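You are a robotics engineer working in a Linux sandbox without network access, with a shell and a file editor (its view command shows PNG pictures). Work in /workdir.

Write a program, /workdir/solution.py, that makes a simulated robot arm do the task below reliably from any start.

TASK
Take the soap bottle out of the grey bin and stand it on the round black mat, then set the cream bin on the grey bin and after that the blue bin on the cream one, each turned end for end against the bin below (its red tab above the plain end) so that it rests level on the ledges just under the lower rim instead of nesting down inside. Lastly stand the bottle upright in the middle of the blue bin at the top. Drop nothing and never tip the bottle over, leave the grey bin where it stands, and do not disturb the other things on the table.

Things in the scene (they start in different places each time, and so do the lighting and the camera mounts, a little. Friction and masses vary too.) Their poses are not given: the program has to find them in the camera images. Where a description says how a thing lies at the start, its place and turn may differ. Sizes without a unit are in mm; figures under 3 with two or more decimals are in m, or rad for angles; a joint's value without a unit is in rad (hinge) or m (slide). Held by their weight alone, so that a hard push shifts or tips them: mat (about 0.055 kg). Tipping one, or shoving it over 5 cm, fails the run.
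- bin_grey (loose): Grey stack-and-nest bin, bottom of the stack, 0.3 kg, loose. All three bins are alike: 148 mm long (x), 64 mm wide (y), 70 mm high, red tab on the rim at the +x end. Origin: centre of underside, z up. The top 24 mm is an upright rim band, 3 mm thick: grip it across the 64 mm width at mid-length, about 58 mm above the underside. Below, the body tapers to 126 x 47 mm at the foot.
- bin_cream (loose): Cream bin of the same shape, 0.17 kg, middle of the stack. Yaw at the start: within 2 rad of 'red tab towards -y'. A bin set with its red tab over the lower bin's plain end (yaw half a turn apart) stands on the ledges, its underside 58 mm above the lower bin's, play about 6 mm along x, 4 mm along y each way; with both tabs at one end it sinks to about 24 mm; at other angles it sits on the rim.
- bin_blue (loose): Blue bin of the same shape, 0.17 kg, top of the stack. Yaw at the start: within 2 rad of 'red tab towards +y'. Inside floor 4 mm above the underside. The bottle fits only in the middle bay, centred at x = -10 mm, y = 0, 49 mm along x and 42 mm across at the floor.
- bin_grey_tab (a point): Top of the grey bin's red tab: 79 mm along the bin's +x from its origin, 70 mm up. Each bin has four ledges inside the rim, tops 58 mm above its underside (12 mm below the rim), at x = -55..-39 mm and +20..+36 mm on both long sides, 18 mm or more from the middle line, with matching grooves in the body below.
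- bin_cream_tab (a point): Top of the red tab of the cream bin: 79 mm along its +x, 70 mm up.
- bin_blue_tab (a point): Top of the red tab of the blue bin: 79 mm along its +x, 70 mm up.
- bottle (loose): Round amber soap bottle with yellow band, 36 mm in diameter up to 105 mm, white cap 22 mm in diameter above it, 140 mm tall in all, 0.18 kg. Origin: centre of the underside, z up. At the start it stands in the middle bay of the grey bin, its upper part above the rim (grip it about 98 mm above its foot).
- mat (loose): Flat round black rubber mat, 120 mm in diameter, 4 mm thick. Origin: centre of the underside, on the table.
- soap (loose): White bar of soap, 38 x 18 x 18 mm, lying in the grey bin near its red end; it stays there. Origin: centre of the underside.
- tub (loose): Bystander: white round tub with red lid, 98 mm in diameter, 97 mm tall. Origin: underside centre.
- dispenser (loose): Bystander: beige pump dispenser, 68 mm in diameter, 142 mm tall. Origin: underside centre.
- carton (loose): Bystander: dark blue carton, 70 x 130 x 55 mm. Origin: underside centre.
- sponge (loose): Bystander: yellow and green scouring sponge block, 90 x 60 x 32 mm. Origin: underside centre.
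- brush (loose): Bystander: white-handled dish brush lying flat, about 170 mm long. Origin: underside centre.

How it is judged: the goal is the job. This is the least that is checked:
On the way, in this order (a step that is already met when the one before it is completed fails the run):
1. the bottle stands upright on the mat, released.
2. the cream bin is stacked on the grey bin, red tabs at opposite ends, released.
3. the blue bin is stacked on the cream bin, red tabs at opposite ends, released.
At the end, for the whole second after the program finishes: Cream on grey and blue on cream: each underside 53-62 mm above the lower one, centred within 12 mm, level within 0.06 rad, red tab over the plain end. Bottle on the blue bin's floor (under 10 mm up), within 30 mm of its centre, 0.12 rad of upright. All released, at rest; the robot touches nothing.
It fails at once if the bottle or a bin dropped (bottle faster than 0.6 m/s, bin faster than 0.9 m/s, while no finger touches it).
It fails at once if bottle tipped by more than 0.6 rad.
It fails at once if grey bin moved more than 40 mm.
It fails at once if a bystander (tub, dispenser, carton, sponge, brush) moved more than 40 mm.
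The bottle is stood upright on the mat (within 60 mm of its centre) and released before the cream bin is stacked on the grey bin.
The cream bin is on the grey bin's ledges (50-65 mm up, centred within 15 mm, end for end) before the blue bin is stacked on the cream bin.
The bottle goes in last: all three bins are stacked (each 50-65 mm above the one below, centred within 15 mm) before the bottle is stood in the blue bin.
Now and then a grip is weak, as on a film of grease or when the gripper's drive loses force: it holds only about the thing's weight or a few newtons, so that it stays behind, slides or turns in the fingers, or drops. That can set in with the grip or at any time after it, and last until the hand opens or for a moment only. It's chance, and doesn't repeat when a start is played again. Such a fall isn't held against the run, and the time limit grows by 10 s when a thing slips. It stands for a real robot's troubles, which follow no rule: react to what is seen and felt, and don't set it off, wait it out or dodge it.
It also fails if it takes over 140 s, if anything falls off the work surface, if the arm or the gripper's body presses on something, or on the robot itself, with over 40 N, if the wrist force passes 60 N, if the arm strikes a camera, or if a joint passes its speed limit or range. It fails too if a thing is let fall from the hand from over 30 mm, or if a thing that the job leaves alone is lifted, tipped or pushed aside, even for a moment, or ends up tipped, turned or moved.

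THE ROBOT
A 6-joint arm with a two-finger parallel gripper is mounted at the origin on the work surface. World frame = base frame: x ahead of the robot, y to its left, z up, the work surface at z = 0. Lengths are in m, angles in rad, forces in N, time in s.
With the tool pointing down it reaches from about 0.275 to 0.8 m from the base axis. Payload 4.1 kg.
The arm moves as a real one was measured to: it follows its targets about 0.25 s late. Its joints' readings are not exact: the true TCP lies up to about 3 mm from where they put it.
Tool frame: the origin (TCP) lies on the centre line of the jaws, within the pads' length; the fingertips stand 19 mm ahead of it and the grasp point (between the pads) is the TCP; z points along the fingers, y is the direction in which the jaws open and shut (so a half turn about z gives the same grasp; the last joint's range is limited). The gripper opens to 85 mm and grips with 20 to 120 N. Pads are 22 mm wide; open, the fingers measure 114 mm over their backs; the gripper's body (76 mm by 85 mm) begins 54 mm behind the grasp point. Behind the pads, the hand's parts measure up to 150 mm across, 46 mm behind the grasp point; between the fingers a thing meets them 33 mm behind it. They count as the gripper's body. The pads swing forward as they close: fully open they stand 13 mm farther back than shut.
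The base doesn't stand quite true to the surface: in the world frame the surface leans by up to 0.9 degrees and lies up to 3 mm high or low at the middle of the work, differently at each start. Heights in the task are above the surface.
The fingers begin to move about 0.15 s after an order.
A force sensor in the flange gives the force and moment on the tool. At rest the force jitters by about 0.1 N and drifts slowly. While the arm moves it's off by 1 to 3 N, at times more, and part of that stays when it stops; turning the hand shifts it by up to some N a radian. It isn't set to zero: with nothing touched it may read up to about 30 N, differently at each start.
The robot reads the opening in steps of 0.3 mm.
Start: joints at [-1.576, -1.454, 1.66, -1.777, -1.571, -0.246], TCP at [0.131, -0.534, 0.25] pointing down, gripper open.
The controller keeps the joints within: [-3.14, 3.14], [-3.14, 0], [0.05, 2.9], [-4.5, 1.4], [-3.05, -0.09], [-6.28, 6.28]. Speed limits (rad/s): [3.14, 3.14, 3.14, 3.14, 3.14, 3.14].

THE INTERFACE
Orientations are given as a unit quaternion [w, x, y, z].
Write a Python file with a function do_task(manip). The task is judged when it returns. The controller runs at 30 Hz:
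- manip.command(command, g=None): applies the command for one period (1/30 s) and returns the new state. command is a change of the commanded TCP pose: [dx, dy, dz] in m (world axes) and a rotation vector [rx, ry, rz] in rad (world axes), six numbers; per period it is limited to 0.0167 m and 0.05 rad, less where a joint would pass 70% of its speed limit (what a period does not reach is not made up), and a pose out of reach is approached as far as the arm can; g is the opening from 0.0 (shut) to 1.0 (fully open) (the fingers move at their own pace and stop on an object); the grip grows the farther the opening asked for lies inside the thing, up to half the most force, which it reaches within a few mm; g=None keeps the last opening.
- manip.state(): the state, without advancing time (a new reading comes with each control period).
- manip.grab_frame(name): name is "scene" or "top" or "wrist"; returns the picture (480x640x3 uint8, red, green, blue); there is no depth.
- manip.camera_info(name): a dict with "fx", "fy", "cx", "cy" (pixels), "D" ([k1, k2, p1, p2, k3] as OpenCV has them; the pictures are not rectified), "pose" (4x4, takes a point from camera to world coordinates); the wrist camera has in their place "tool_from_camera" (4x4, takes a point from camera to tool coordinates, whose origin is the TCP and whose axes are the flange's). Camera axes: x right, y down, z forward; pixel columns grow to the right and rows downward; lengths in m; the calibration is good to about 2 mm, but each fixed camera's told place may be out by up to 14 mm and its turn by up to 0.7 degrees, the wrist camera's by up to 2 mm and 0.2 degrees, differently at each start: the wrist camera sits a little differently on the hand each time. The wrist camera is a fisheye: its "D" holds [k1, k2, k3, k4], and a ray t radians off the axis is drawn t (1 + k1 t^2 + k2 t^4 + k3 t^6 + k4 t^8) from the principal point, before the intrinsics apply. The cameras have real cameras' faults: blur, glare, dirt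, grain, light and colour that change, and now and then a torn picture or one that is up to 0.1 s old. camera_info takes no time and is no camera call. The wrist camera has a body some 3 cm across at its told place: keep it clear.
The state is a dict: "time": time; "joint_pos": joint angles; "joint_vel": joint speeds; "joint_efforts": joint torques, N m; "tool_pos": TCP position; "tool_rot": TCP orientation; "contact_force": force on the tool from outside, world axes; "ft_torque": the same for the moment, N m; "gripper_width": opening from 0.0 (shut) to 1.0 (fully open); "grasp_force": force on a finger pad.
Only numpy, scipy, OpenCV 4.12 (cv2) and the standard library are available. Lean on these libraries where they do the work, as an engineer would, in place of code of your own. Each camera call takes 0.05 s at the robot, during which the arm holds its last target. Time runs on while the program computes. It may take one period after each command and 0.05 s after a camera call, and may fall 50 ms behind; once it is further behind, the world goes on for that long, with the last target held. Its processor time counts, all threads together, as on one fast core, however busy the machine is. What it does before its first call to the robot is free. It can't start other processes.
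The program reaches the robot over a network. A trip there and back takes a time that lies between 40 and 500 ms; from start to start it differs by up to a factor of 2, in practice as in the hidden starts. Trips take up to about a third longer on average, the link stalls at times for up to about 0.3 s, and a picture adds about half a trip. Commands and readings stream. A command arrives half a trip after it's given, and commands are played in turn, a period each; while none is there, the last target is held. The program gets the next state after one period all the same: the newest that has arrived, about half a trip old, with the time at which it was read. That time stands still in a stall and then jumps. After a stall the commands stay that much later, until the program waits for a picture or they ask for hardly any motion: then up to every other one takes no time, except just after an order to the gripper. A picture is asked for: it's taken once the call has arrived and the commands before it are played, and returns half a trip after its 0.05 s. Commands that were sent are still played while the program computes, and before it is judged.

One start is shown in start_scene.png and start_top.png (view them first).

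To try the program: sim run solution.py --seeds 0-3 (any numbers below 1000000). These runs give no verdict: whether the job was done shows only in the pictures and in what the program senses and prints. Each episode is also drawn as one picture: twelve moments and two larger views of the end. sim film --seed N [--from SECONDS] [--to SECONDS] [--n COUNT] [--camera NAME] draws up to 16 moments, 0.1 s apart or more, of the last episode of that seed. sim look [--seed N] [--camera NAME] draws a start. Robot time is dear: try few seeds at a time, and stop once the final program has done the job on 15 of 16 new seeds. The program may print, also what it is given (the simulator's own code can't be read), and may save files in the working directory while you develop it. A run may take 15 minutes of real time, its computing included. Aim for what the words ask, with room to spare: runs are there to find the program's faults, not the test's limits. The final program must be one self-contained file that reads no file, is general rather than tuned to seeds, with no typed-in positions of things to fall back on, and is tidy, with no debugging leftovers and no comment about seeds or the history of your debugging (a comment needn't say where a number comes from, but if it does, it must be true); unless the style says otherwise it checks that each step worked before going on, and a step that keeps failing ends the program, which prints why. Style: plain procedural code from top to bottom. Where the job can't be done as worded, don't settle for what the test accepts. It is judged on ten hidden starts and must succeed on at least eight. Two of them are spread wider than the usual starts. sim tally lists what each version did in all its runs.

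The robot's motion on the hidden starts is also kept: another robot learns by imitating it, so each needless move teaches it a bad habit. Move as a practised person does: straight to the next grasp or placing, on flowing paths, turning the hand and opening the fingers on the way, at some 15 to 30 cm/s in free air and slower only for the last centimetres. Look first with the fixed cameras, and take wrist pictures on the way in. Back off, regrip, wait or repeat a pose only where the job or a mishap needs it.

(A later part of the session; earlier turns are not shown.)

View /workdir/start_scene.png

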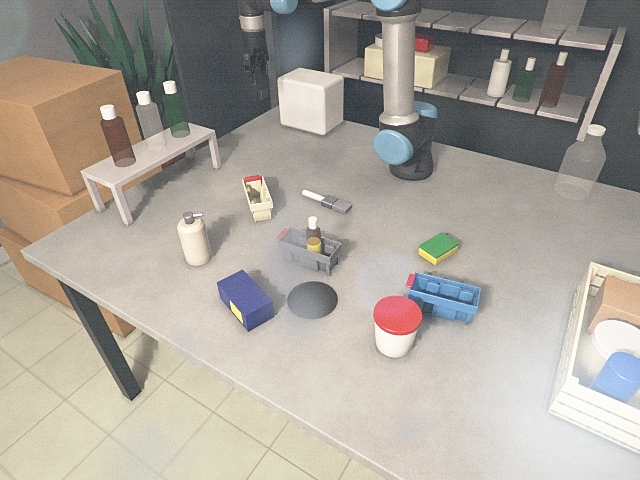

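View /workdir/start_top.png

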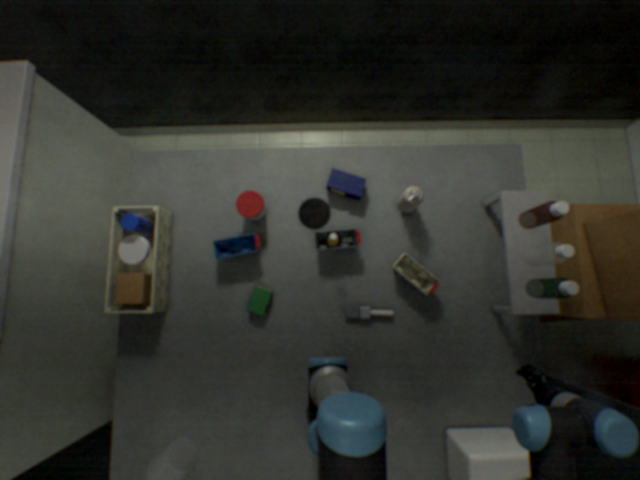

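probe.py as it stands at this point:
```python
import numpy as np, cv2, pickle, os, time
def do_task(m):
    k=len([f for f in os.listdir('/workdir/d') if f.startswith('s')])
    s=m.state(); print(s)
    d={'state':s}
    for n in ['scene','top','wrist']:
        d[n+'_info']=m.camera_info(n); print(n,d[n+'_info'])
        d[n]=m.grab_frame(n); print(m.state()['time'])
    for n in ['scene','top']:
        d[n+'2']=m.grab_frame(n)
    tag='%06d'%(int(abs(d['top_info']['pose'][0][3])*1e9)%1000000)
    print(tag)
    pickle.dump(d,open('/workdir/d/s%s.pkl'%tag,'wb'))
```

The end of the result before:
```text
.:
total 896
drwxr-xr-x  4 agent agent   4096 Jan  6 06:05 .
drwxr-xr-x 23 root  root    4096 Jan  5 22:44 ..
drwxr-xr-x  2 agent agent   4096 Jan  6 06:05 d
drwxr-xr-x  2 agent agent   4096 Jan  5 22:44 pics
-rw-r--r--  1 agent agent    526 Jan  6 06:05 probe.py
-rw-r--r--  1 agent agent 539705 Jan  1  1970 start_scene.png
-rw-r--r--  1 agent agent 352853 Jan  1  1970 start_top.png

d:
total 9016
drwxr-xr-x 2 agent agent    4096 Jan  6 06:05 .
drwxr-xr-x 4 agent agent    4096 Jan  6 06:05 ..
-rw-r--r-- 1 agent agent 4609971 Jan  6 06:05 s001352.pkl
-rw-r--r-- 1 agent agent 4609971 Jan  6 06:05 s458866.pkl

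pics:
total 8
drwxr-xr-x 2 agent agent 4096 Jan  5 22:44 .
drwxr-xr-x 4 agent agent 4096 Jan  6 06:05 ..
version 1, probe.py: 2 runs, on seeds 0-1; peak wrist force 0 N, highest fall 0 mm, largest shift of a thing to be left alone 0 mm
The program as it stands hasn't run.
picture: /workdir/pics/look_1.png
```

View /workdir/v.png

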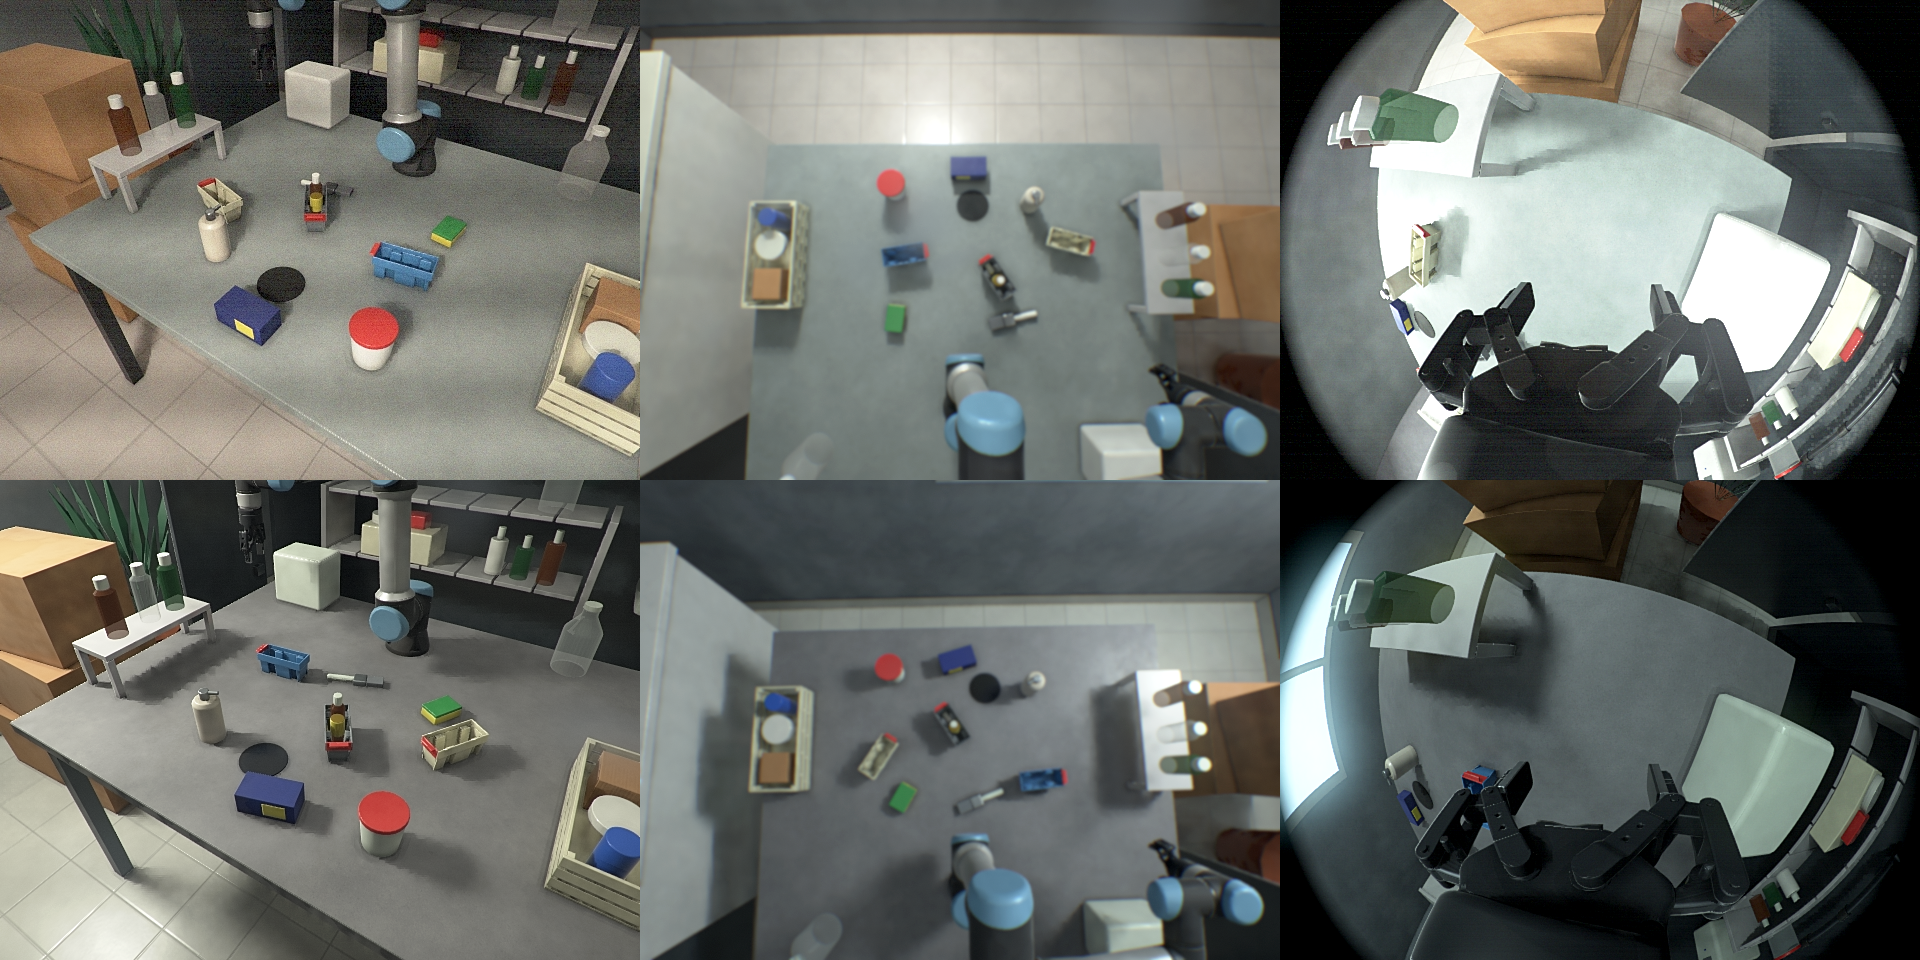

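```bash
cd /workdir; cat > probe.py <<'E'
import numpy as np, pickle
def do_task(m):
    d={'state':m.state()}
    for n in ['scene','top','wrist']:
        d[n+'_info']=m.camera_info(n)
    for n in ['scene','top']:
        d[n]=m.grab_frame(n)
    tag='%06d'%(int(abs(d['top_info']['pose'][0][3])*1e9)%1000000)
    print('TAG',tag)
    pickle.dump(d,open('/workdir/d/s%s.pkl'%tag,'wb'))
E
mv d/s001352.pkl d/start0.pkl; mv d/s458866.pkl d/start1.pkl
sim run probe.py --seeds 2-19 > o.txt; grep -E "^seed|TAG" o.txt | paste - - | while read a s r t u v tag; do echo $s $t $tag; mv d/s$tag.pkl d/start${s%:}.pkl; done
python3 -c "
import pickle,cv2,numpy as np,glob
D=[pickle.load(open('d/start%d.pkl'%i,'rb')) for i in range(20)]
cv2.imwrite('v.png',np.vstack([np.hstack([d['top'][100:400,130:530] for d in D[i:i+5]]) for i in range(0,20,5)])[...,::-1])
cv2.imwrite('v2.png',np.vstack([np.hstack([d['scene'][100:420,130:550] for d in D[i:i+5]]) for i in range(0,20,5)])[...,::-1])"
```

View /workdir/v.png

View /workdir/v2.png

```text
2: (2.83 475367
3: (2.63 497099
4: (2.43 758982
5: (2.68 728570
6: (2.33 068814
7: (2.22 594674
8: (2.65 602765
9: (2.18 268282
10: (2.74 434751
11: (2.28 860034
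12: (2.16 847642
13: (2.22 372881
14: (2.66 967881
15: (2.63 950477
16: (2.44 304045
17: (2.61 824524
18: (2.71 091955
19: (2.64 623005
```

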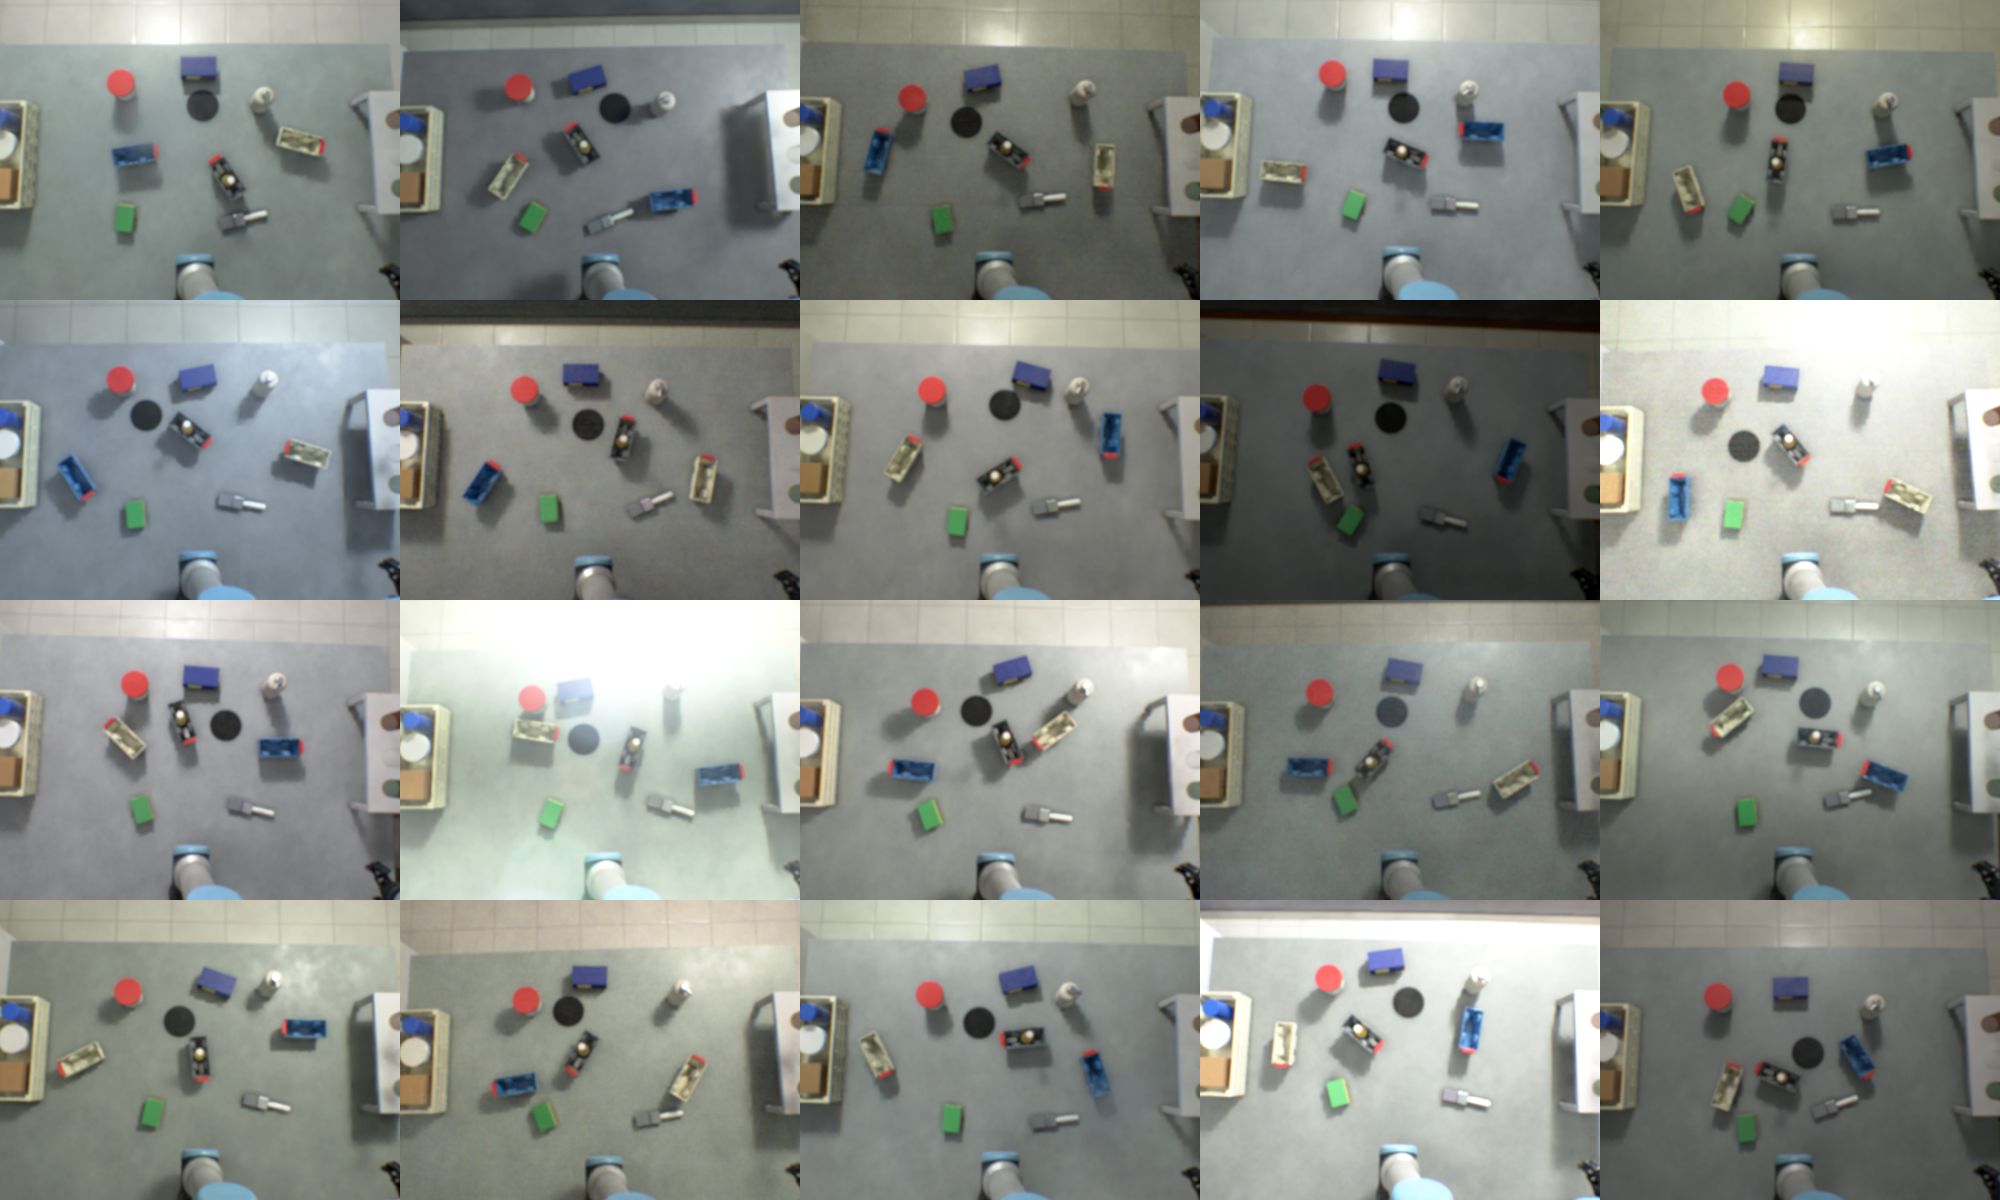

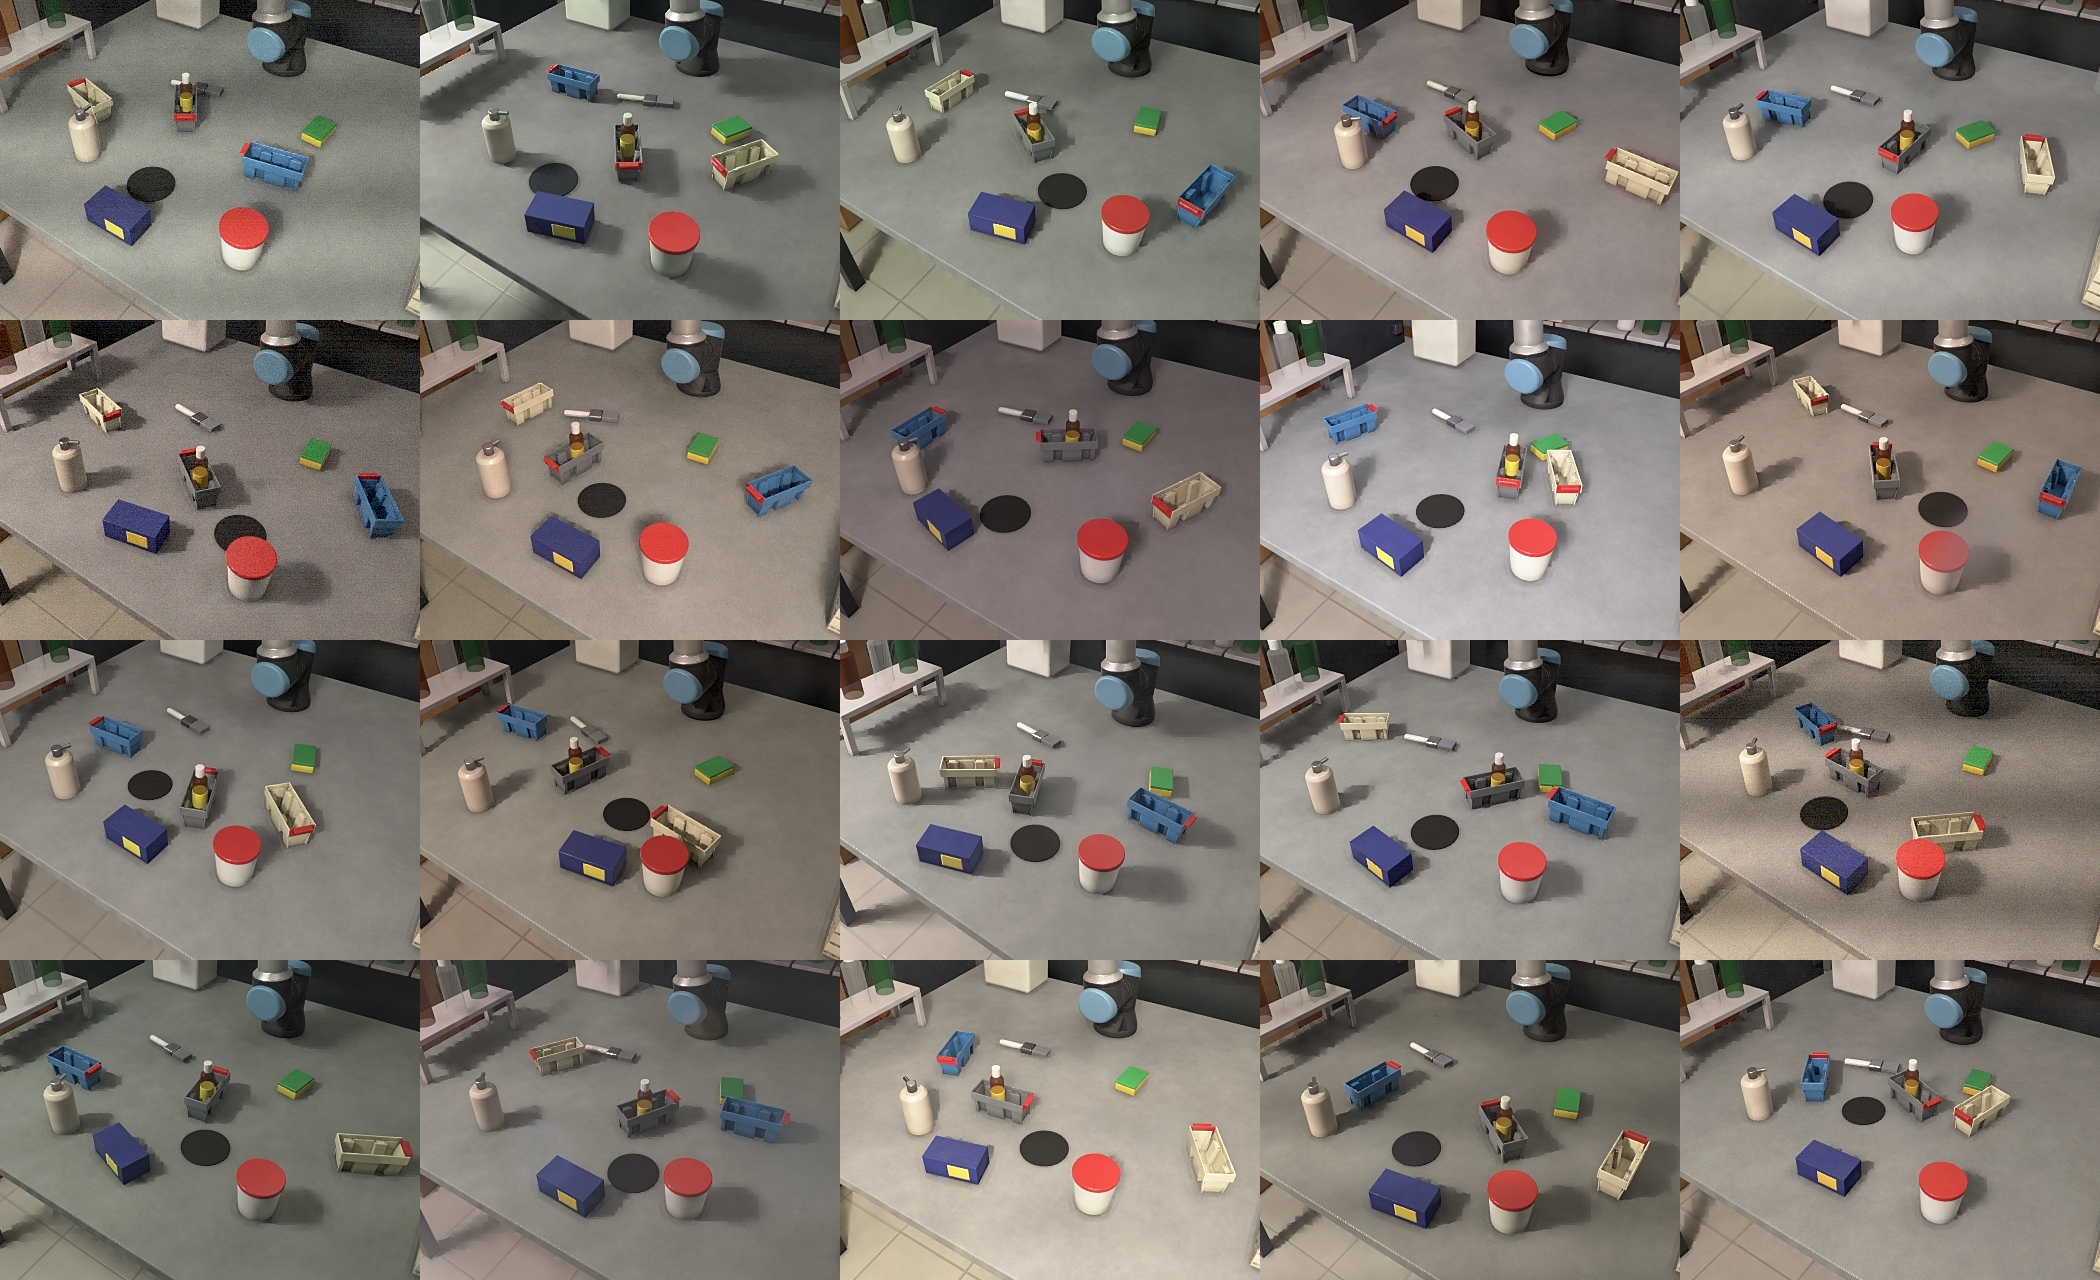

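```bash
cd /workdir; cat > t1.py <<'E'
import pickle,cv2,numpy as np
def project(info,P):
    T=info['pose']; q=(P-T[:3,3])@T[:3,:3]
    uv,_=cv2.projectPoints(q.reshape(-1,1,3),np.zeros(3),np.zeros(3),np.array([[info['fx'],0,info['cx']],[0,info['fy'],info['cy']],[0,0,1]]),info['D'])
    return uv.reshape(P.shape[:-1]+(2,)).astype(np.float32)
xs=np.arange(.15,.92,.003); ys=np.arange(-.6,.6,.003)
rows=[]
for i in [0,8,9,11,14]:
    d=pickle.load(open('d/start%d.pkl'%i,'rb')); r=[]
    for n in ['top','scene']:
        X,Y=np.meshgrid(xs,ys,indexing='ij'); uv=project(d[n+'_info'],np.dstack([X,Y,X*0+.07]))
        im=cv2.remap(d[n],uv,None,cv2.INTER_LINEAR)
        bg=cv2.GaussianBlur(cv2.medianBlur(im,81).astype(np.float32),(0,0),8)
        N=(im+2.)/(bg+2)
        red=(N[...,0]-np.maximum(N[...,1],N[...,2]))/(N.mean(2)+.3)
        r+= [np.clip(N*128,0,255),np.clip(np.dstack([red]*3)*400,0,255)]
    rows.append(np.hstack(r))
cv2.imwrite('v.png',np.vstack(rows)[...,::-1].astype(np.uint8))
d=pickle.load(open('d/start17.pkl','rb'))
cv2.imwrite('v2.png',cv2.resize(d['scene'][150:380,170:540],None,fx=4,fy=4,interpolation=cv2.INTER_CUBIC)[...,::-1])
E
python3 t1.py
```

View /workdir/v.png

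View /workdir/v2.png

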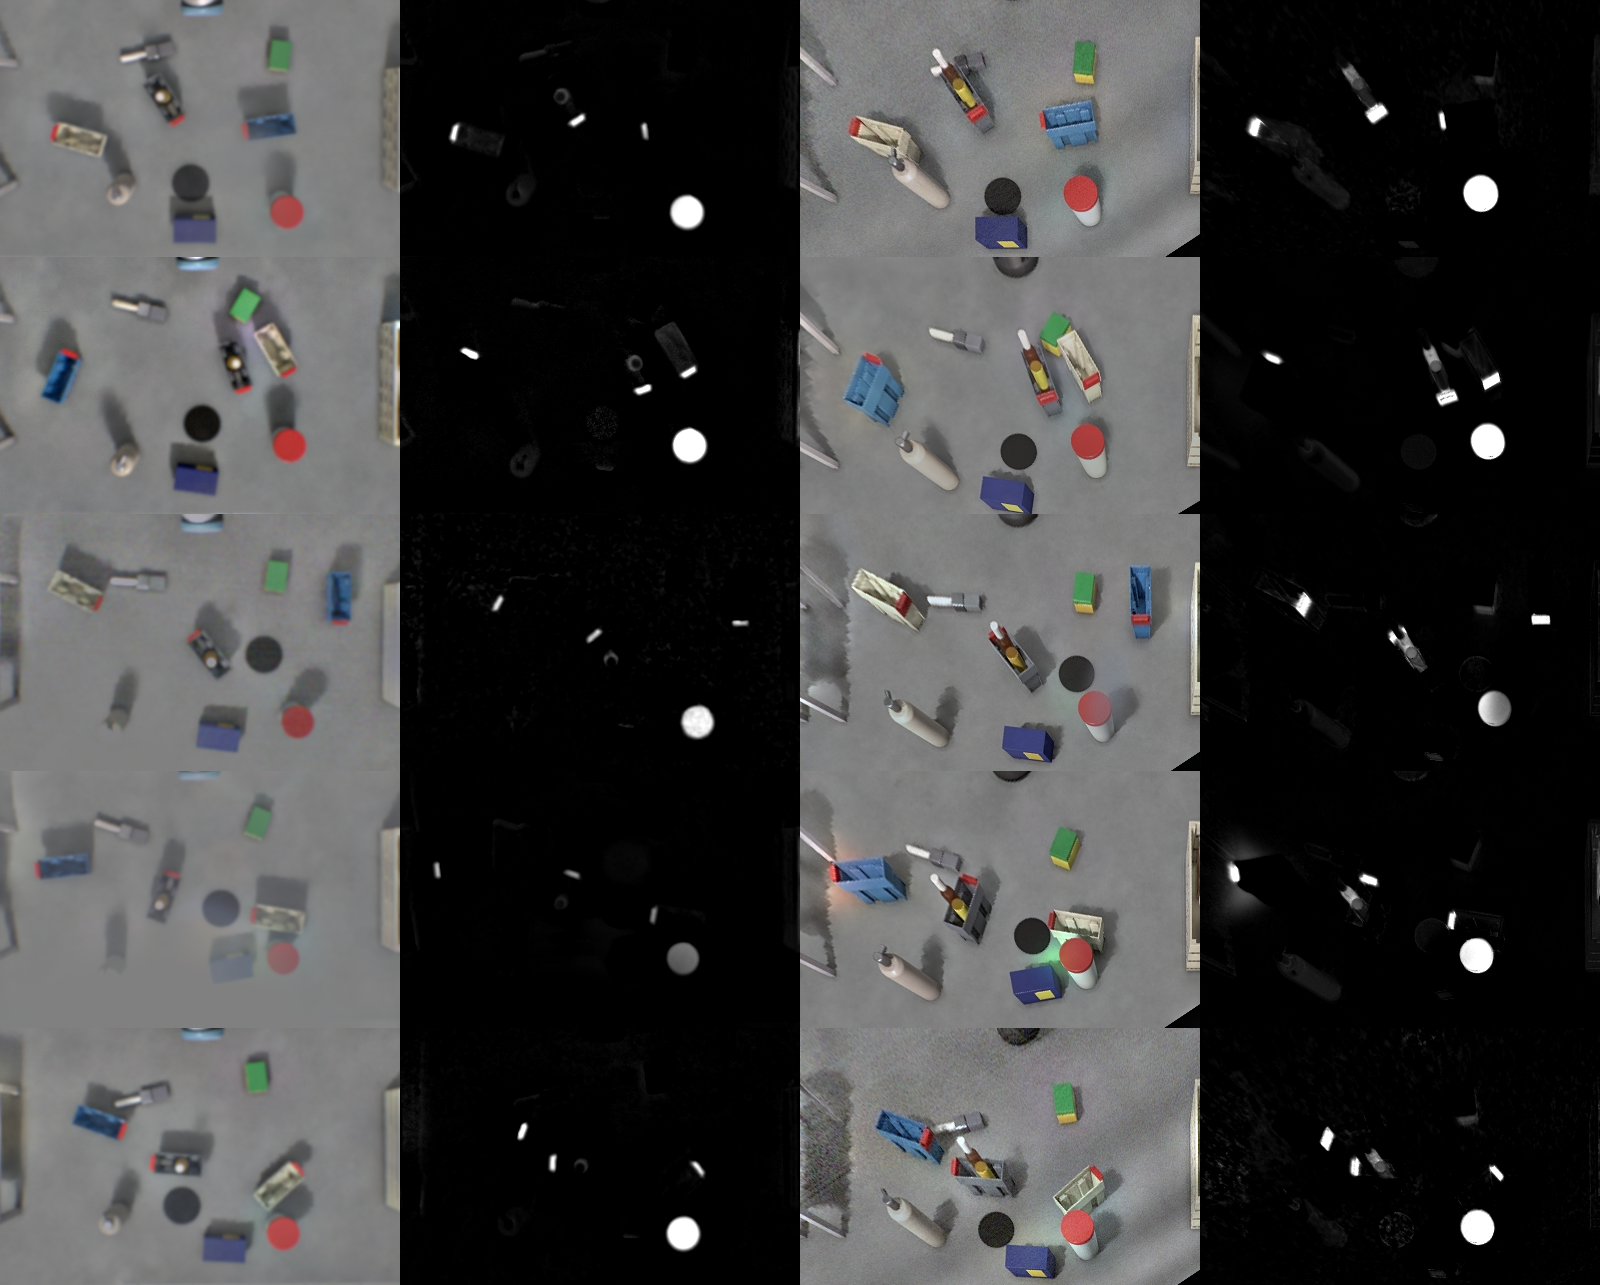

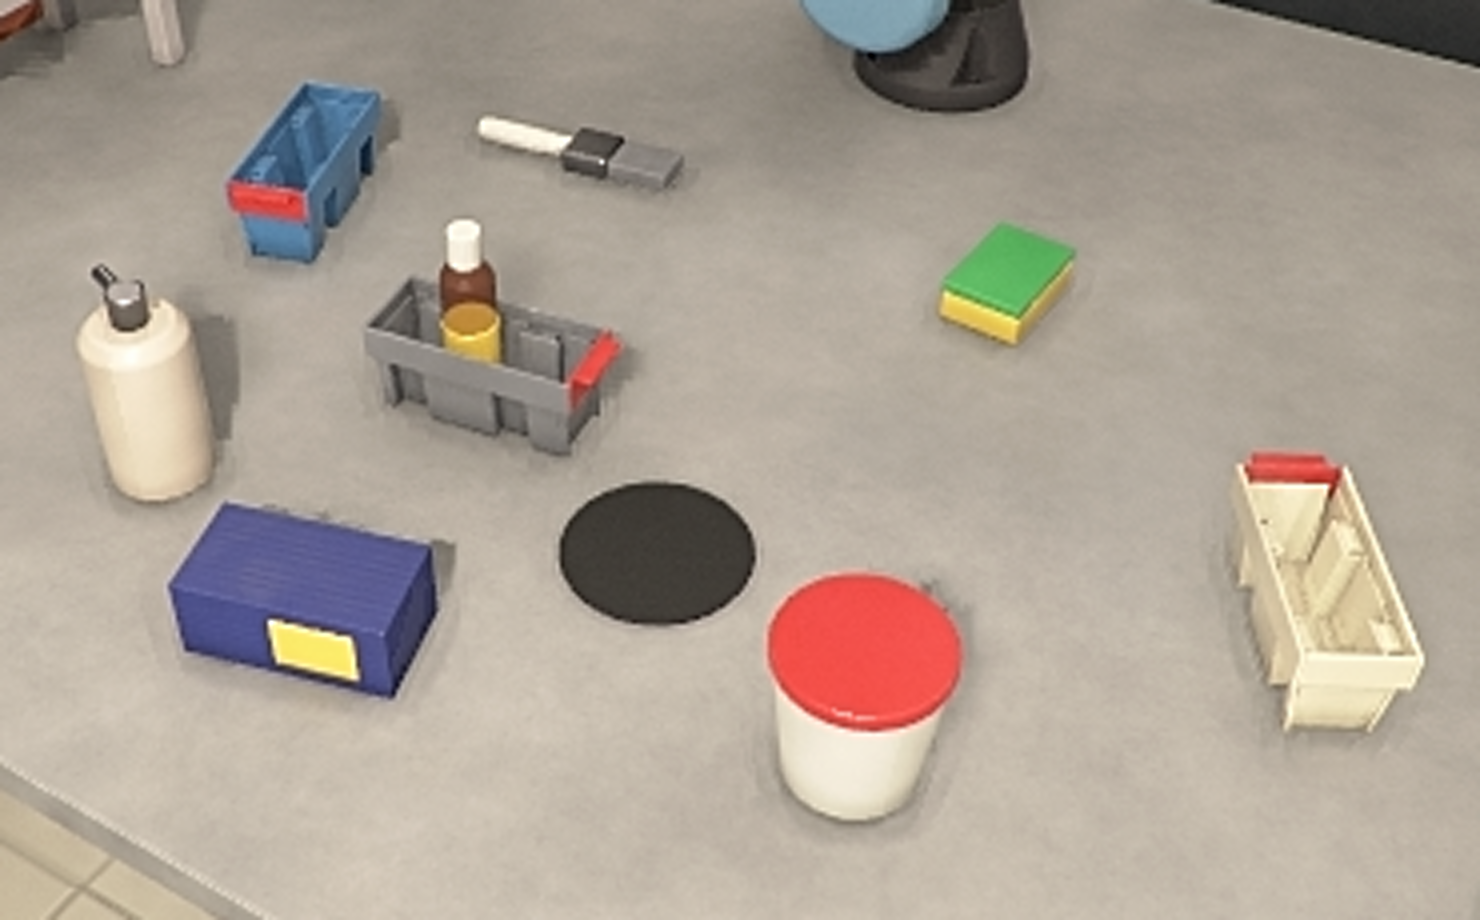

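```bash
cd /workdir; cat > vis.py <<'E'
import itertools
import cv2
import numpy as np
from scipy import ndimage, optimize
from scipy.spatial.transform import Rotation

BIN_L, BIN_W, BIN_H = 0.148, 0.064, 0.070
TAB_X = 0.077
MAT_R, MAT_H = 0.060, 0.004
WORK_CENTRE, WORK_HALF = np.array([0.53, 0.0]), np.array([0.39, 0.57])

def rot2(a):
    return np.array([[np.cos(a), -np.sin(a)], [np.sin(a), np.cos(a)]])

def wrap(a):
    return (a + np.pi) % (2 * np.pi) - np.pi

def project(cam, points):
    """Pixel positions of world points."""
    q = (points - cam["pose"][:3, 3]) @ cam["pose"][:3, :3]
    k = cam["D"]
    if len(k) == 4:
        r = np.hypot(q[..., 0], q[..., 1]) + 1e-9
        t = np.arctan2(r, q[..., 2])
        scale = t * np.polyval([k[3], k[2], k[1], k[0], 1], t * t) / r
    else:
        r2 = (q[..., 0] ** 2 + q[..., 1] ** 2) / q[..., 2] ** 2
        scale = np.polyval([k[4], k[1], k[0], 1], r2) / q[..., 2]
    return q[..., :2] * scale[..., None] * [cam["fx"], cam["fy"]] + [cam["cx"], cam["cy"]]

def sample(image, uv):
    return cv2.remap(image, uv.astype(np.float32), None, cv2.INTER_LINEAR, borderMode=cv2.BORDER_REPLICATE)

def plan_view(cam, z, centre=WORK_CENTRE, half=WORK_HALF, cell=0.003):
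    """The picture redrawn on the level plane at height z, relative to the table's local colour."""
    origin = centre - half
    x, y = np.meshgrid(*[np.arange(o, o + 2 * h, cell) for o, h in zip(origin, half)])
    flat = sample(cam["image"], project(cam, np.dstack([x, y, np.full_like(x, z)])))
    small = cv2.resize(flat, None, fx=0.25, fy=0.25, interpolation=cv2.INTER_AREA)
    pad = 16
    table = cv2.medianBlur(cv2.copyMakeBorder(small, pad, pad, pad, pad, cv2.BORDER_REFLECT), 31)[pad:-pad, pad:-pad]
    table = cv2.resize(cv2.GaussianBlur(table.astype(np.float32), (0, 0), 2), flat.shape[1::-1])
    rgb = cv2.GaussianBlur((flat + np.float32(2)) / (table + 2), (0, 0), 0.7)
    return {"rgb": rgb, "origin": origin, "cell": cell,
            "gx": cv2.Sobel(rgb, -1, 1, 0) / 8, "gy": cv2.Sobel(rgb, -1, 0, 1) / 8}

def lookup(view, layer, xy):
    return sample(layer, (xy - view["origin"]) / view["cell"])

def redness(rgb):
    return np.maximum(rgb[..., 0] - rgb[..., 1:].max(-1), 0) / (rgb.mean(-1) + 0.5)

def disc(view, radius):
    n = 2 * int(radius / view["cell"]) + 1
    return cv2.getStructuringElement(cv2.MORPH_ELLIPSE, (n, n))

def peaks(view, layer, spacing, count):
    rows, cols = np.nonzero((layer == cv2.dilate(layer, np.ones_like(disc(view, spacing)))) & (layer > 0))
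    best = np.argsort(-layer[rows, cols])[:count]
    return view["origin"] + view["cell"] * np.column_stack([cols, rows])[best]

def edge_support(view, xy, normals):
    """How clearly an edge runs through each point, square to its normal."""
    gx, gy = lookup(view, view["gx"], xy), lookup(view, view["gy"], xy)
    nx, ny = normals[..., :1].astype(np.float32), normals[..., 1:].astype(np.float32)
    across, along = np.abs(gx * nx + gy * ny).sum(-1), np.abs(gy * nx - gx * ny).sum(-1)
    return np.sqrt(np.maximum(across - 1.5 * along, 0))

def grid(xs, ys):
    return np.array(list(itertools.product(xs, ys)))

def placed(poses, points):
    c, s = np.cos(poses[:, 2:3]), np.sin(poses[:, 2:3])
    return np.stack([poses[:, :1] + c * points[:, 0] - s * points[:, 1], poses[:, 1:2] + s * points[:, 0] + c * points[:, 1]], -1)

SIDES = grid(np.linspace(-0.064, 0.06, 10), [-BIN_W / 2, BIN_W / 2])
END = grid([-BIN_L / 2], np.linspace(-0.022, 0.022, 5))
OUTLINE = np.vstack([SIDES, END])
OUTLINE_NORMALS = np.array([[0, 1.0]] * len(SIDES) + [[1.0, 0]] * len(END))
TAB = grid([TAB_X], np.linspace(-0.02, 0.02, 5))
INSIDE = grid(np.linspace(-0.066, 0.056, 10), [-0.028, -0.02, 0.02, 0.028])

def bin_candidates(view):
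    red = redness(view["rgb"])
    tubs = cv2.dilate(cv2.morphologyEx(red, cv2.MORPH_OPEN, disc(view, 0.03)), disc(view, 0.009))
    red = np.maximum(red - 1.2 * tubs, 0)
    yaws = np.arange(0, 2 * np.pi, np.pi / 36)
    found = []
    for tab in peaks(view, cv2.GaussianBlur(red, (0, 0), 0.008 / view["cell"]), 0.018, 8):
        poses = np.column_stack([tab - TAB_X * np.column_stack([np.cos(yaws), np.sin(yaws)]), yaws])
        for step, turn in ((0.006, [0]), (0.003, [-0.04, 0, 0.04]), (0.0015, [-0.02, 0, 0.02])):
            shifts = np.array(list(itertools.product([-step, 0, step], [-step, 0, step], turn)))
            poses = (poses[:, None] + shifts).reshape(-1, 3)
            edges = edge_support(view, placed(poses, OUTLINE), placed(poses * [0, 0, 1], OUTLINE_NORMALS))
            sides = edges[:, 0:20:2].mean(1) * edges[:, 1:20:2].mean(1) * np.sqrt(edges[:, 20:].mean(1))
            score = sides ** 0.4 * np.sqrt(np.sqrt(lookup(view, red, placed(poses, TAB))).mean(1))
            poses = poses[[score.argmax()]]
        colour = np.median(lookup(view, view["rgb"], placed(poses, INSIDE))[0], axis=0)
        found.append((score.max(), poses[0], colour))
    return sorted(found, key=lambda f: -f[0])

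def find_disc(view, layer, radius):
    kernel = disc(view, radius * 0.8)
    filled = cv2.GaussianBlur(cv2.erode(cv2.GaussianBlur(layer, (0, 0), 1.5), kernel), (0, 0), 1.5)
    angles = np.linspace(0, 2 * np.pi, 36, endpoint=False)
    normals = np.column_stack([np.cos(angles), np.sin(angles)])
    steps = np.arange(-0.012, 0.0121, 0.002)
    centres = (peaks(view, filled, radius, 4)[:, None] + grid(steps, steps)).reshape(-1, 1, 2)
    if not len(centres):
        return 0.0, None
    score = edge_support(view, centres + radius * normals, normals).mean(1)
    score *= np.sqrt(np.maximum(np.percentile(lookup(view, layer, centres + 0.7 * radius * normals), 25, axis=1), 0))
    return score.max(), centres[score.argmax(), 0]
E
cat > t2.py <<'E'
import pickle,time
from vis import *
np.set_printoptions(precision=3,suppress=True,linewidth=200)
for i in range(20):
    d=pickle.load(open('d/start%d.pkl'%i,'rb'))
    for n in ['top','scene']:
        t=time.process_time()
        cam=dict(d[n+'_info'],image=d[n]); v=plan_view(cam,.07); c=bin_candidates(v)
        v=plan_view(cam,.004); m=find_disc(v,1-v['rgb'].max(-1),.06)
        v=plan_view(cam,.097); tb=find_disc(v,redness(v['rgb']),.049)
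        print(i,n[:3],'%.2f'%(time.process_time()-t),' | '.join('%.2f %s %s'%(s,p,np.round(k,2)) for s,p,k in sorted(c[:3],key=lambda f:f[1][1])),'next %.2f'%c[3][0],'mat %.2f %s tub %.2f %s'%(m+tb))
E
python3 t2.py
```

```text
0 top 0.08 0.37 [ 0.563 -0.359  4.451] [1.06 1.   0.87] | 0.24 [ 0.442 -0.109  0.524] [0.61 0.61 0.61] | 0.29 [0.529 0.209 4.867] [0.53 0.67 0.84] next 0.12 mat 0.37 [ 0.714 -0.03 ] tub 0.36 [0.776 0.253]
0 sce 0.08 0.58 [ 0.544 -0.371  4.431] [1.27 1.16 0.98] | 0.43 [ 0.414 -0.118  0.591] [0.63 0.61 0.59] | 0.48 [0.493 0.205 4.887] [0.56 0.84 1.15] next 0.32 mat 0.57 [ 0.69  -0.035] tub 0.47 [0.751 0.249]
1 top 0.08 0.34 [ 0.352 -0.234  4.8  ] [0.5  0.72 0.92] | 0.39 [0.547 0.07  0.564] [0.61 0.65 0.65] | 0.44 [0.444 0.332 5.692] [1.2  1.17 1.  ] next 0.20 mat 0.46 [ 0.691 -0.052] tub 0.40 [0.752 0.288]
1 sce 0.08 0.41 [ 0.388 -0.246  4.82 ] [0.47 0.7  0.95] | 0.46 [0.579 0.059 0.544] [0.66 0.65 0.57] | 0.57 [0.471 0.312 5.76 ] [1.14 1.12 0.92] next 0.29 mat 0.43 [ 0.721 -0.061] tub 0.50 [0.784 0.275]
2 top 0.08 0.31 [ 0.493 -0.389  3.014] [1.35 1.29 1.11] | 0.33 [ 0.547 -0.043  4.062] [0.55 0.56 0.58] | 0.32 [0.532 0.412 6.089] [0.4  0.66 0.95] next 0.12 mat 0.51 [0.656 0.111] tub 0.42 [0.722 0.294]
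2 sce 0.08 0.46 [ 0.52  -0.352  3.074] [1.46 1.43 1.27] | 0.36 [ 0.556 -0.01   4.102] [0.71 0.7  0.59] | 0.50 [0.522 0.42  6.069] [0.53 0.81 1.07] next 0.26 mat 0.61 [0.647 0.123] tub 0.52 [0.713 0.305]
3 top 0.08 0.33 [ 0.59  -0.29   1.531] [0.33 0.52 0.7 ] | 0.31 [ 0.506 -0.016  4.296] [0.53 0.55 0.55] | 0.33 [0.429 0.41  4.625] [1.06 1.01 0.86] next 0.07 mat 0.48 [ 0.683 -0.009] tub 0.38 [0.781 0.246]
3 sce 0.08 0.42 [ 0.602 -0.269  1.531] [0.44 0.64 0.88] | 0.37 [0.519 0.002 4.343] [0.68 0.56 0.49] | 0.70 [0.442 0.423 4.645] [1.36 1.33 1.15] next 0.14 mat 0.64 [0.689 0.006] tub 0.53 [0.787 0.258]
4 top 0.08 0.32 [ 0.512 -0.302  4.887] [0.41 0.57 0.78] | 0.29 [0.492 0.082 6.156] [0.64 0.62 0.63] | 0.40 [0.391 0.395 3.531] [1.1  1.   0.84] next 0.15 mat 0.45 [0.696 0.041] tub 0.42 [0.725 0.226]
4 sce 0.08 0.37 [ 0.508 -0.325  4.907] [0.54 0.82 1.1 ] | 0.42 [0.485 0.073 6.236] [0.64 0.58 0.39] | 0.69 [0.376 0.389 3.531] [1.31 1.2  1.04] next 0.27 mat 0.58 [0.694 0.034] tub 0.45 [0.727 0.228]
5 top 0.08 0.32 [ 0.501 -0.389  1.242] [1.08 1.07 0.92] | 0.29 [0.596 0.023 4.014] [0.63 0.65 0.66] | 0.36 [0.44  0.413 3.712] [0.54 0.78 0.94] next 0.08 mat 0.47 [0.665 0.18 ] tub 0.39 [0.773 0.257]
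5 sce 0.08 0.77 [ 0.517 -0.395  1.282] [1.47 1.48 1.3 ] | 0.49 [0.598 0.012 4.042] [0.54 0.51 0.39] | 0.48 [0.433 0.407 3.752] [0.43 0.65 0.9 ] next 0.26 mat 0.16 [ 0.479 -0.351] tub 0.46 [0.774 0.253]
6 top 0.08 0.50 [ 0.442 -0.387  6.089] [1.23 1.13 0.99] | 0.31 [ 0.583 -0.105  6.069] [0.58 0.56 0.56] | 0.41 [0.415 0.382 5.72 ] [0.37 0.54 0.77] next 0.12 mat 0.52 [0.638 0.021] tub 0.36 [0.743 0.243]
6 sce 0.08 0.46 [ 0.455 -0.383  6.136] [1.53 1.49 1.31] | 0.23 [ 0.595 -0.099  6.129] [0.72 0.69 0.67] | 0.47 [0.426 0.384 5.74 ] [0.43 0.7  0.99] next 0.14 mat 0.67 [0.652 0.026] tub 0.51 [0.76  0.248]
7 top 0.08 0.35 [ 0.601 -0.38   3.094] [0.42 0.67 0.88] | 0.29 [0.448 0.006 5.343] [0.56 0.57 0.58] | 0.32 [0.49  0.337 5.827] [1.05 1.04 0.86] next 0.11 mat 0.48 [ 0.71  -0.007] tub 0.40 [0.733 0.246]
7 sce 0.08 0.41 [ 0.59  -0.364  3.074] [0.51 0.72 0.95] | 0.25 [0.437 0.015 5.371] [0.77 0.77 0.76] | 0.44 [0.477 0.351 5.807] [1.32 1.29 1.09] next 0.19 mat 0.64 [0.699 0.002] tub 0.50 [0.727 0.255]
8 top 0.08 0.46 [ 0.508 -0.423  2.745] [0.34 0.62 0.82] | 0.30 [0.479 0.106 0.329] [0.58 0.59 0.58] | 0.42 [0.423 0.229 0.524] [1.2  1.1  0.93] next 0.13 mat 0.62 [0.661 0.005] tub 0.48 [0.709 0.261]
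8 sce 0.08 0.38 [0.492 0.115 0.309] [0.73 0.7  0.64] | 0.31 [0.515 0.122 3.471] [0.76 0.63 0.61] | 0.55 [0.447 0.235 0.544] [1.37 1.32 1.15] next 0.31 mat 0.66 [0.676 0.012] tub 0.47 [0.729 0.272]
9 top 0.08 0.27 [ 0.376 -0.376  1.114] [1.03 1.   0.88] | 0.25 [0.572 0.029 3.792] [0.62 0.63 0.64] | 0.24 [0.398 0.422 0.   ] [0.46 0.67 0.9 ] next 0.07 mat 0.43 [0.578 0.201] tub 0.29 [0.766 0.285]
9 sce 0.07 0.63 [ 0.376 -0.359  1.114] [1.4  1.41 1.25] | 0.31 [0.562 0.033 3.867] [0.66 0.6  0.56] | 0.47 [0.384 0.422 0.   ] [0.46 0.71 0.99] next 0.30 mat 0.60 [0.565 0.203] tub 0.24 [0.755 0.292]
10 top 0.07 0.30 [ 0.527 -0.299  4.752] [0.38 0.56 0.73] | 0.28 [0.614 0.044 3.491] [0.62 0.64 0.63] | 0.34 [0.547 0.249 0.813] [1.01 0.96 0.82] next 0.08 mat 0.53 [ 0.611 -0.114] tub 0.36 [0.739 0.213]
10 sce 0.08 0.36 [ 0.535 -0.286  4.78 ] [0.54 0.81 1.08] | 0.32 [0.623 0.061 3.471] [0.65 0.64 0.6 ] | 0.72 [0.551 0.258 0.825] [1.3  1.26 1.06] next 0.27 mat 0.69 [ 0.619 -0.102] tub 0.51 [0.745 0.227]
11 top 0.08 0.22 [ 0.435 -0.409  4.82 ] [0.61 0.7  0.86] | 0.21 [ 0.529 -0.11   2.813] [0.75 0.75 0.8 ] | 0.21 [0.591 0.235 4.478] [1.03 1.   0.94] next 0.07 mat 0.18 [0.569 0.064] tub 0.15 [0.704 0.241]
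11 sce 0.07 0.35 [ 0.444 -0.424  4.84 ] [0.62 0.89 1.21] | 0.48 [ 0.542 -0.116  2.813] [0.51 0.47 0.42] | 0.61 [0.608 0.229 4.518] [1.2  1.15 1.02] next 0.14 mat 0.73 [0.586 0.057] tub 0.45 [0.724 0.237]
12 top 0.07 0.27 [ 0.6   -0.197  2.229] [1.09 1.02 0.9 ] | 0.33 [ 0.562 -0.029  3.518] [0.58 0.55 0.56] | 0.35 [0.465 0.292 1.484] [0.49 0.65 0.86] next 0.10 mat 0.54 [0.686 0.078] tub 0.40 [0.698 0.25 ]
12 sce 0.08 0.47 [ 0.612 -0.198  2.202] [1.04 0.96 0.81] | 0.34 [ 0.574 -0.029  3.531] [0.67 0.63 0.59] | 0.35 [0.478 0.289 1.464] [0.48 0.72 0.98] next 0.23 mat 0.62 [0.695 0.075] tub 0.43 [0.71  0.251]
13 top 0.08 0.38 [ 0.43  -0.404  5.256] [1.1  1.02 0.86] | 0.22 [0.51  0.091 5.605] [0.68 0.65 0.67] | 0.33 [0.485 0.325 4.672] [0.48 0.64 0.85] next 0.14 mat 0.33 [0.691 0.03 ] tub 0.40 [0.745 0.28 ]
13 sce 0.08 0.48 [ 0.416 -0.404  5.276] [1.41 1.35 1.19] | 0.49 [0.494 0.093 5.565] [0.5  0.46 0.45] | 0.34 [0.469 0.317 4.692] [0.43 0.68 0.96] next 0.13 mat 0.69 [0.676 0.027] tub 0.46 [0.733 0.276]
14 top 0.08 0.38 [ 0.43  -0.303  1.222] [0.47 0.65 0.88] | 0.34 [ 0.558 -0.069  4.665] [0.67 0.7  0.74] | 0.35 [0.62  0.24  2.289] [1.13 1.12 0.98] next 0.10 mat 0.39 [ 0.697 -0.06 ] tub 0.38 [0.758 0.243]
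14 sce 0.08 0.42 [ 0.447 -0.293  1.242] [0.4  0.67 0.94] | 0.34 [ 0.568 -0.066  4.565] [0.81 0.7  0.67] | 0.52 [0.629 0.234 2.296] [1.15 1.14 1.07] next 0.18 mat 0.68 [ 0.704 -0.06 ] tub 0.47 [0.769 0.24 ]
15 top 0.09 0.38 [ 0.604 -0.36   1.571] [0.45 0.61 0.87] | 0.34 [0.499 0.011 3.249] [0.6  0.59 0.61] | 0.33 [0.485 0.433 2.047] [1.18 1.13 1.03] next 0.16 mat 0.47 [0.637 0.09 ] tub 0.39 [0.724 0.267]
15 sce 0.08 0.34 [ 0.618 -0.335  1.464] [0.54 0.81 1.09] | 0.37 [0.511 0.017 3.269] [0.68 0.65 0.61] | 0.49 [0.488 0.427 2.067] [1.19 1.14 1.05] next 0.20 mat 0.62 [0.643 0.093] tub 0.46 [0.73  0.267]
16 top 0.08 0.27 [ 0.432 -0.309  5.74 ] [1.14 1.08 1.  ] | 0.33 [0.534 0.059 2.598] [0.6  0.57 0.59] | 0.36 [0.423 0.293 1.725] [0.47 0.63 0.86] next 0.15 mat 0.50 [0.695 0.111] tub 0.38 [0.719 0.25 ]
16 sce 0.07 0.45 [ 0.466 -0.266  5.74 ] [0.98 0.91 0.82] | 0.36 [0.559 0.089 2.598] [0.58 0.55 0.52] | 0.27 [0.453 0.318 1.678] [0.53 0.72 0.96] next 0.13 mat 0.51 [0.719 0.141] tub 0.39 [0.748 0.279]
17 top 0.08 0.25 [ 0.436 -0.309  0.302] [0.49 0.69 0.93] | 0.36 [ 0.556 -0.065  1.678] [0.6  0.61 0.62] | 0.28 [0.487 0.453 3.685] [1.1  1.06 0.91] next 0.11 mat 0.55 [0.617 0.096] tub 0.37 [0.701 0.261]
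17 sce 0.08 0.41 [ 0.474 -0.319  0.309] [0.5  0.7  0.97] | 0.29 [ 0.586 -0.075  1.658] [0.75 0.71 0.7 ] | 0.34 [0.507 0.438 3.638] [1.24 1.22 1.09] next 0.12 mat 0.67 [0.642 0.085] tub 0.49 [0.726 0.254]
18 top 0.08 0.30 [ 0.591 -0.237  2.987] [0.5  0.66 0.9 ] | 0.33 [0.572 0.144 4.034] [0.68 0.68 0.69] | 0.32 [0.534 0.425 3.122] [1.15 1.09 0.95] next 0.10 mat 0.46 [ 0.701 -0.018] tub 0.31 [0.763 0.264]
18 sce 0.09 0.42 [ 0.615 -0.226  2.947] [0.4  0.56 0.78] | 0.43 [0.581 0.152 4.014] [0.64 0.62 0.53] | 0.59 [0.557 0.424 3.094] [1.62 1.57 1.42] next 0.25 mat 0.57 [ 0.709 -0.009] tub 0.45 [0.772 0.27 ]
19 top 0.08 0.34 [ 0.531 -0.206  3.685] [0.46 0.65 0.88] | 0.32 [0.46  0.067 1.174] [0.64 0.62 0.63] | 0.31 [0.422 0.244 5.914] [1.18 1.12 1.01] next 0.11 mat 0.49 [ 0.548 -0.038] tub 0.37 [0.736 0.279]
19 sce 0.08 0.44 [ 0.519 -0.216  3.685] [0.59 0.79 1.08] | 0.34 [0.44  0.058 1.194] [0.78 0.66 0.57] | 0.56 [0.4   0.233 5.981] [1.39 1.31 1.14] next 0.15 mat 0.67 [ 0.532 -0.048] tub 0.48 [0.721 0.27 ]
```

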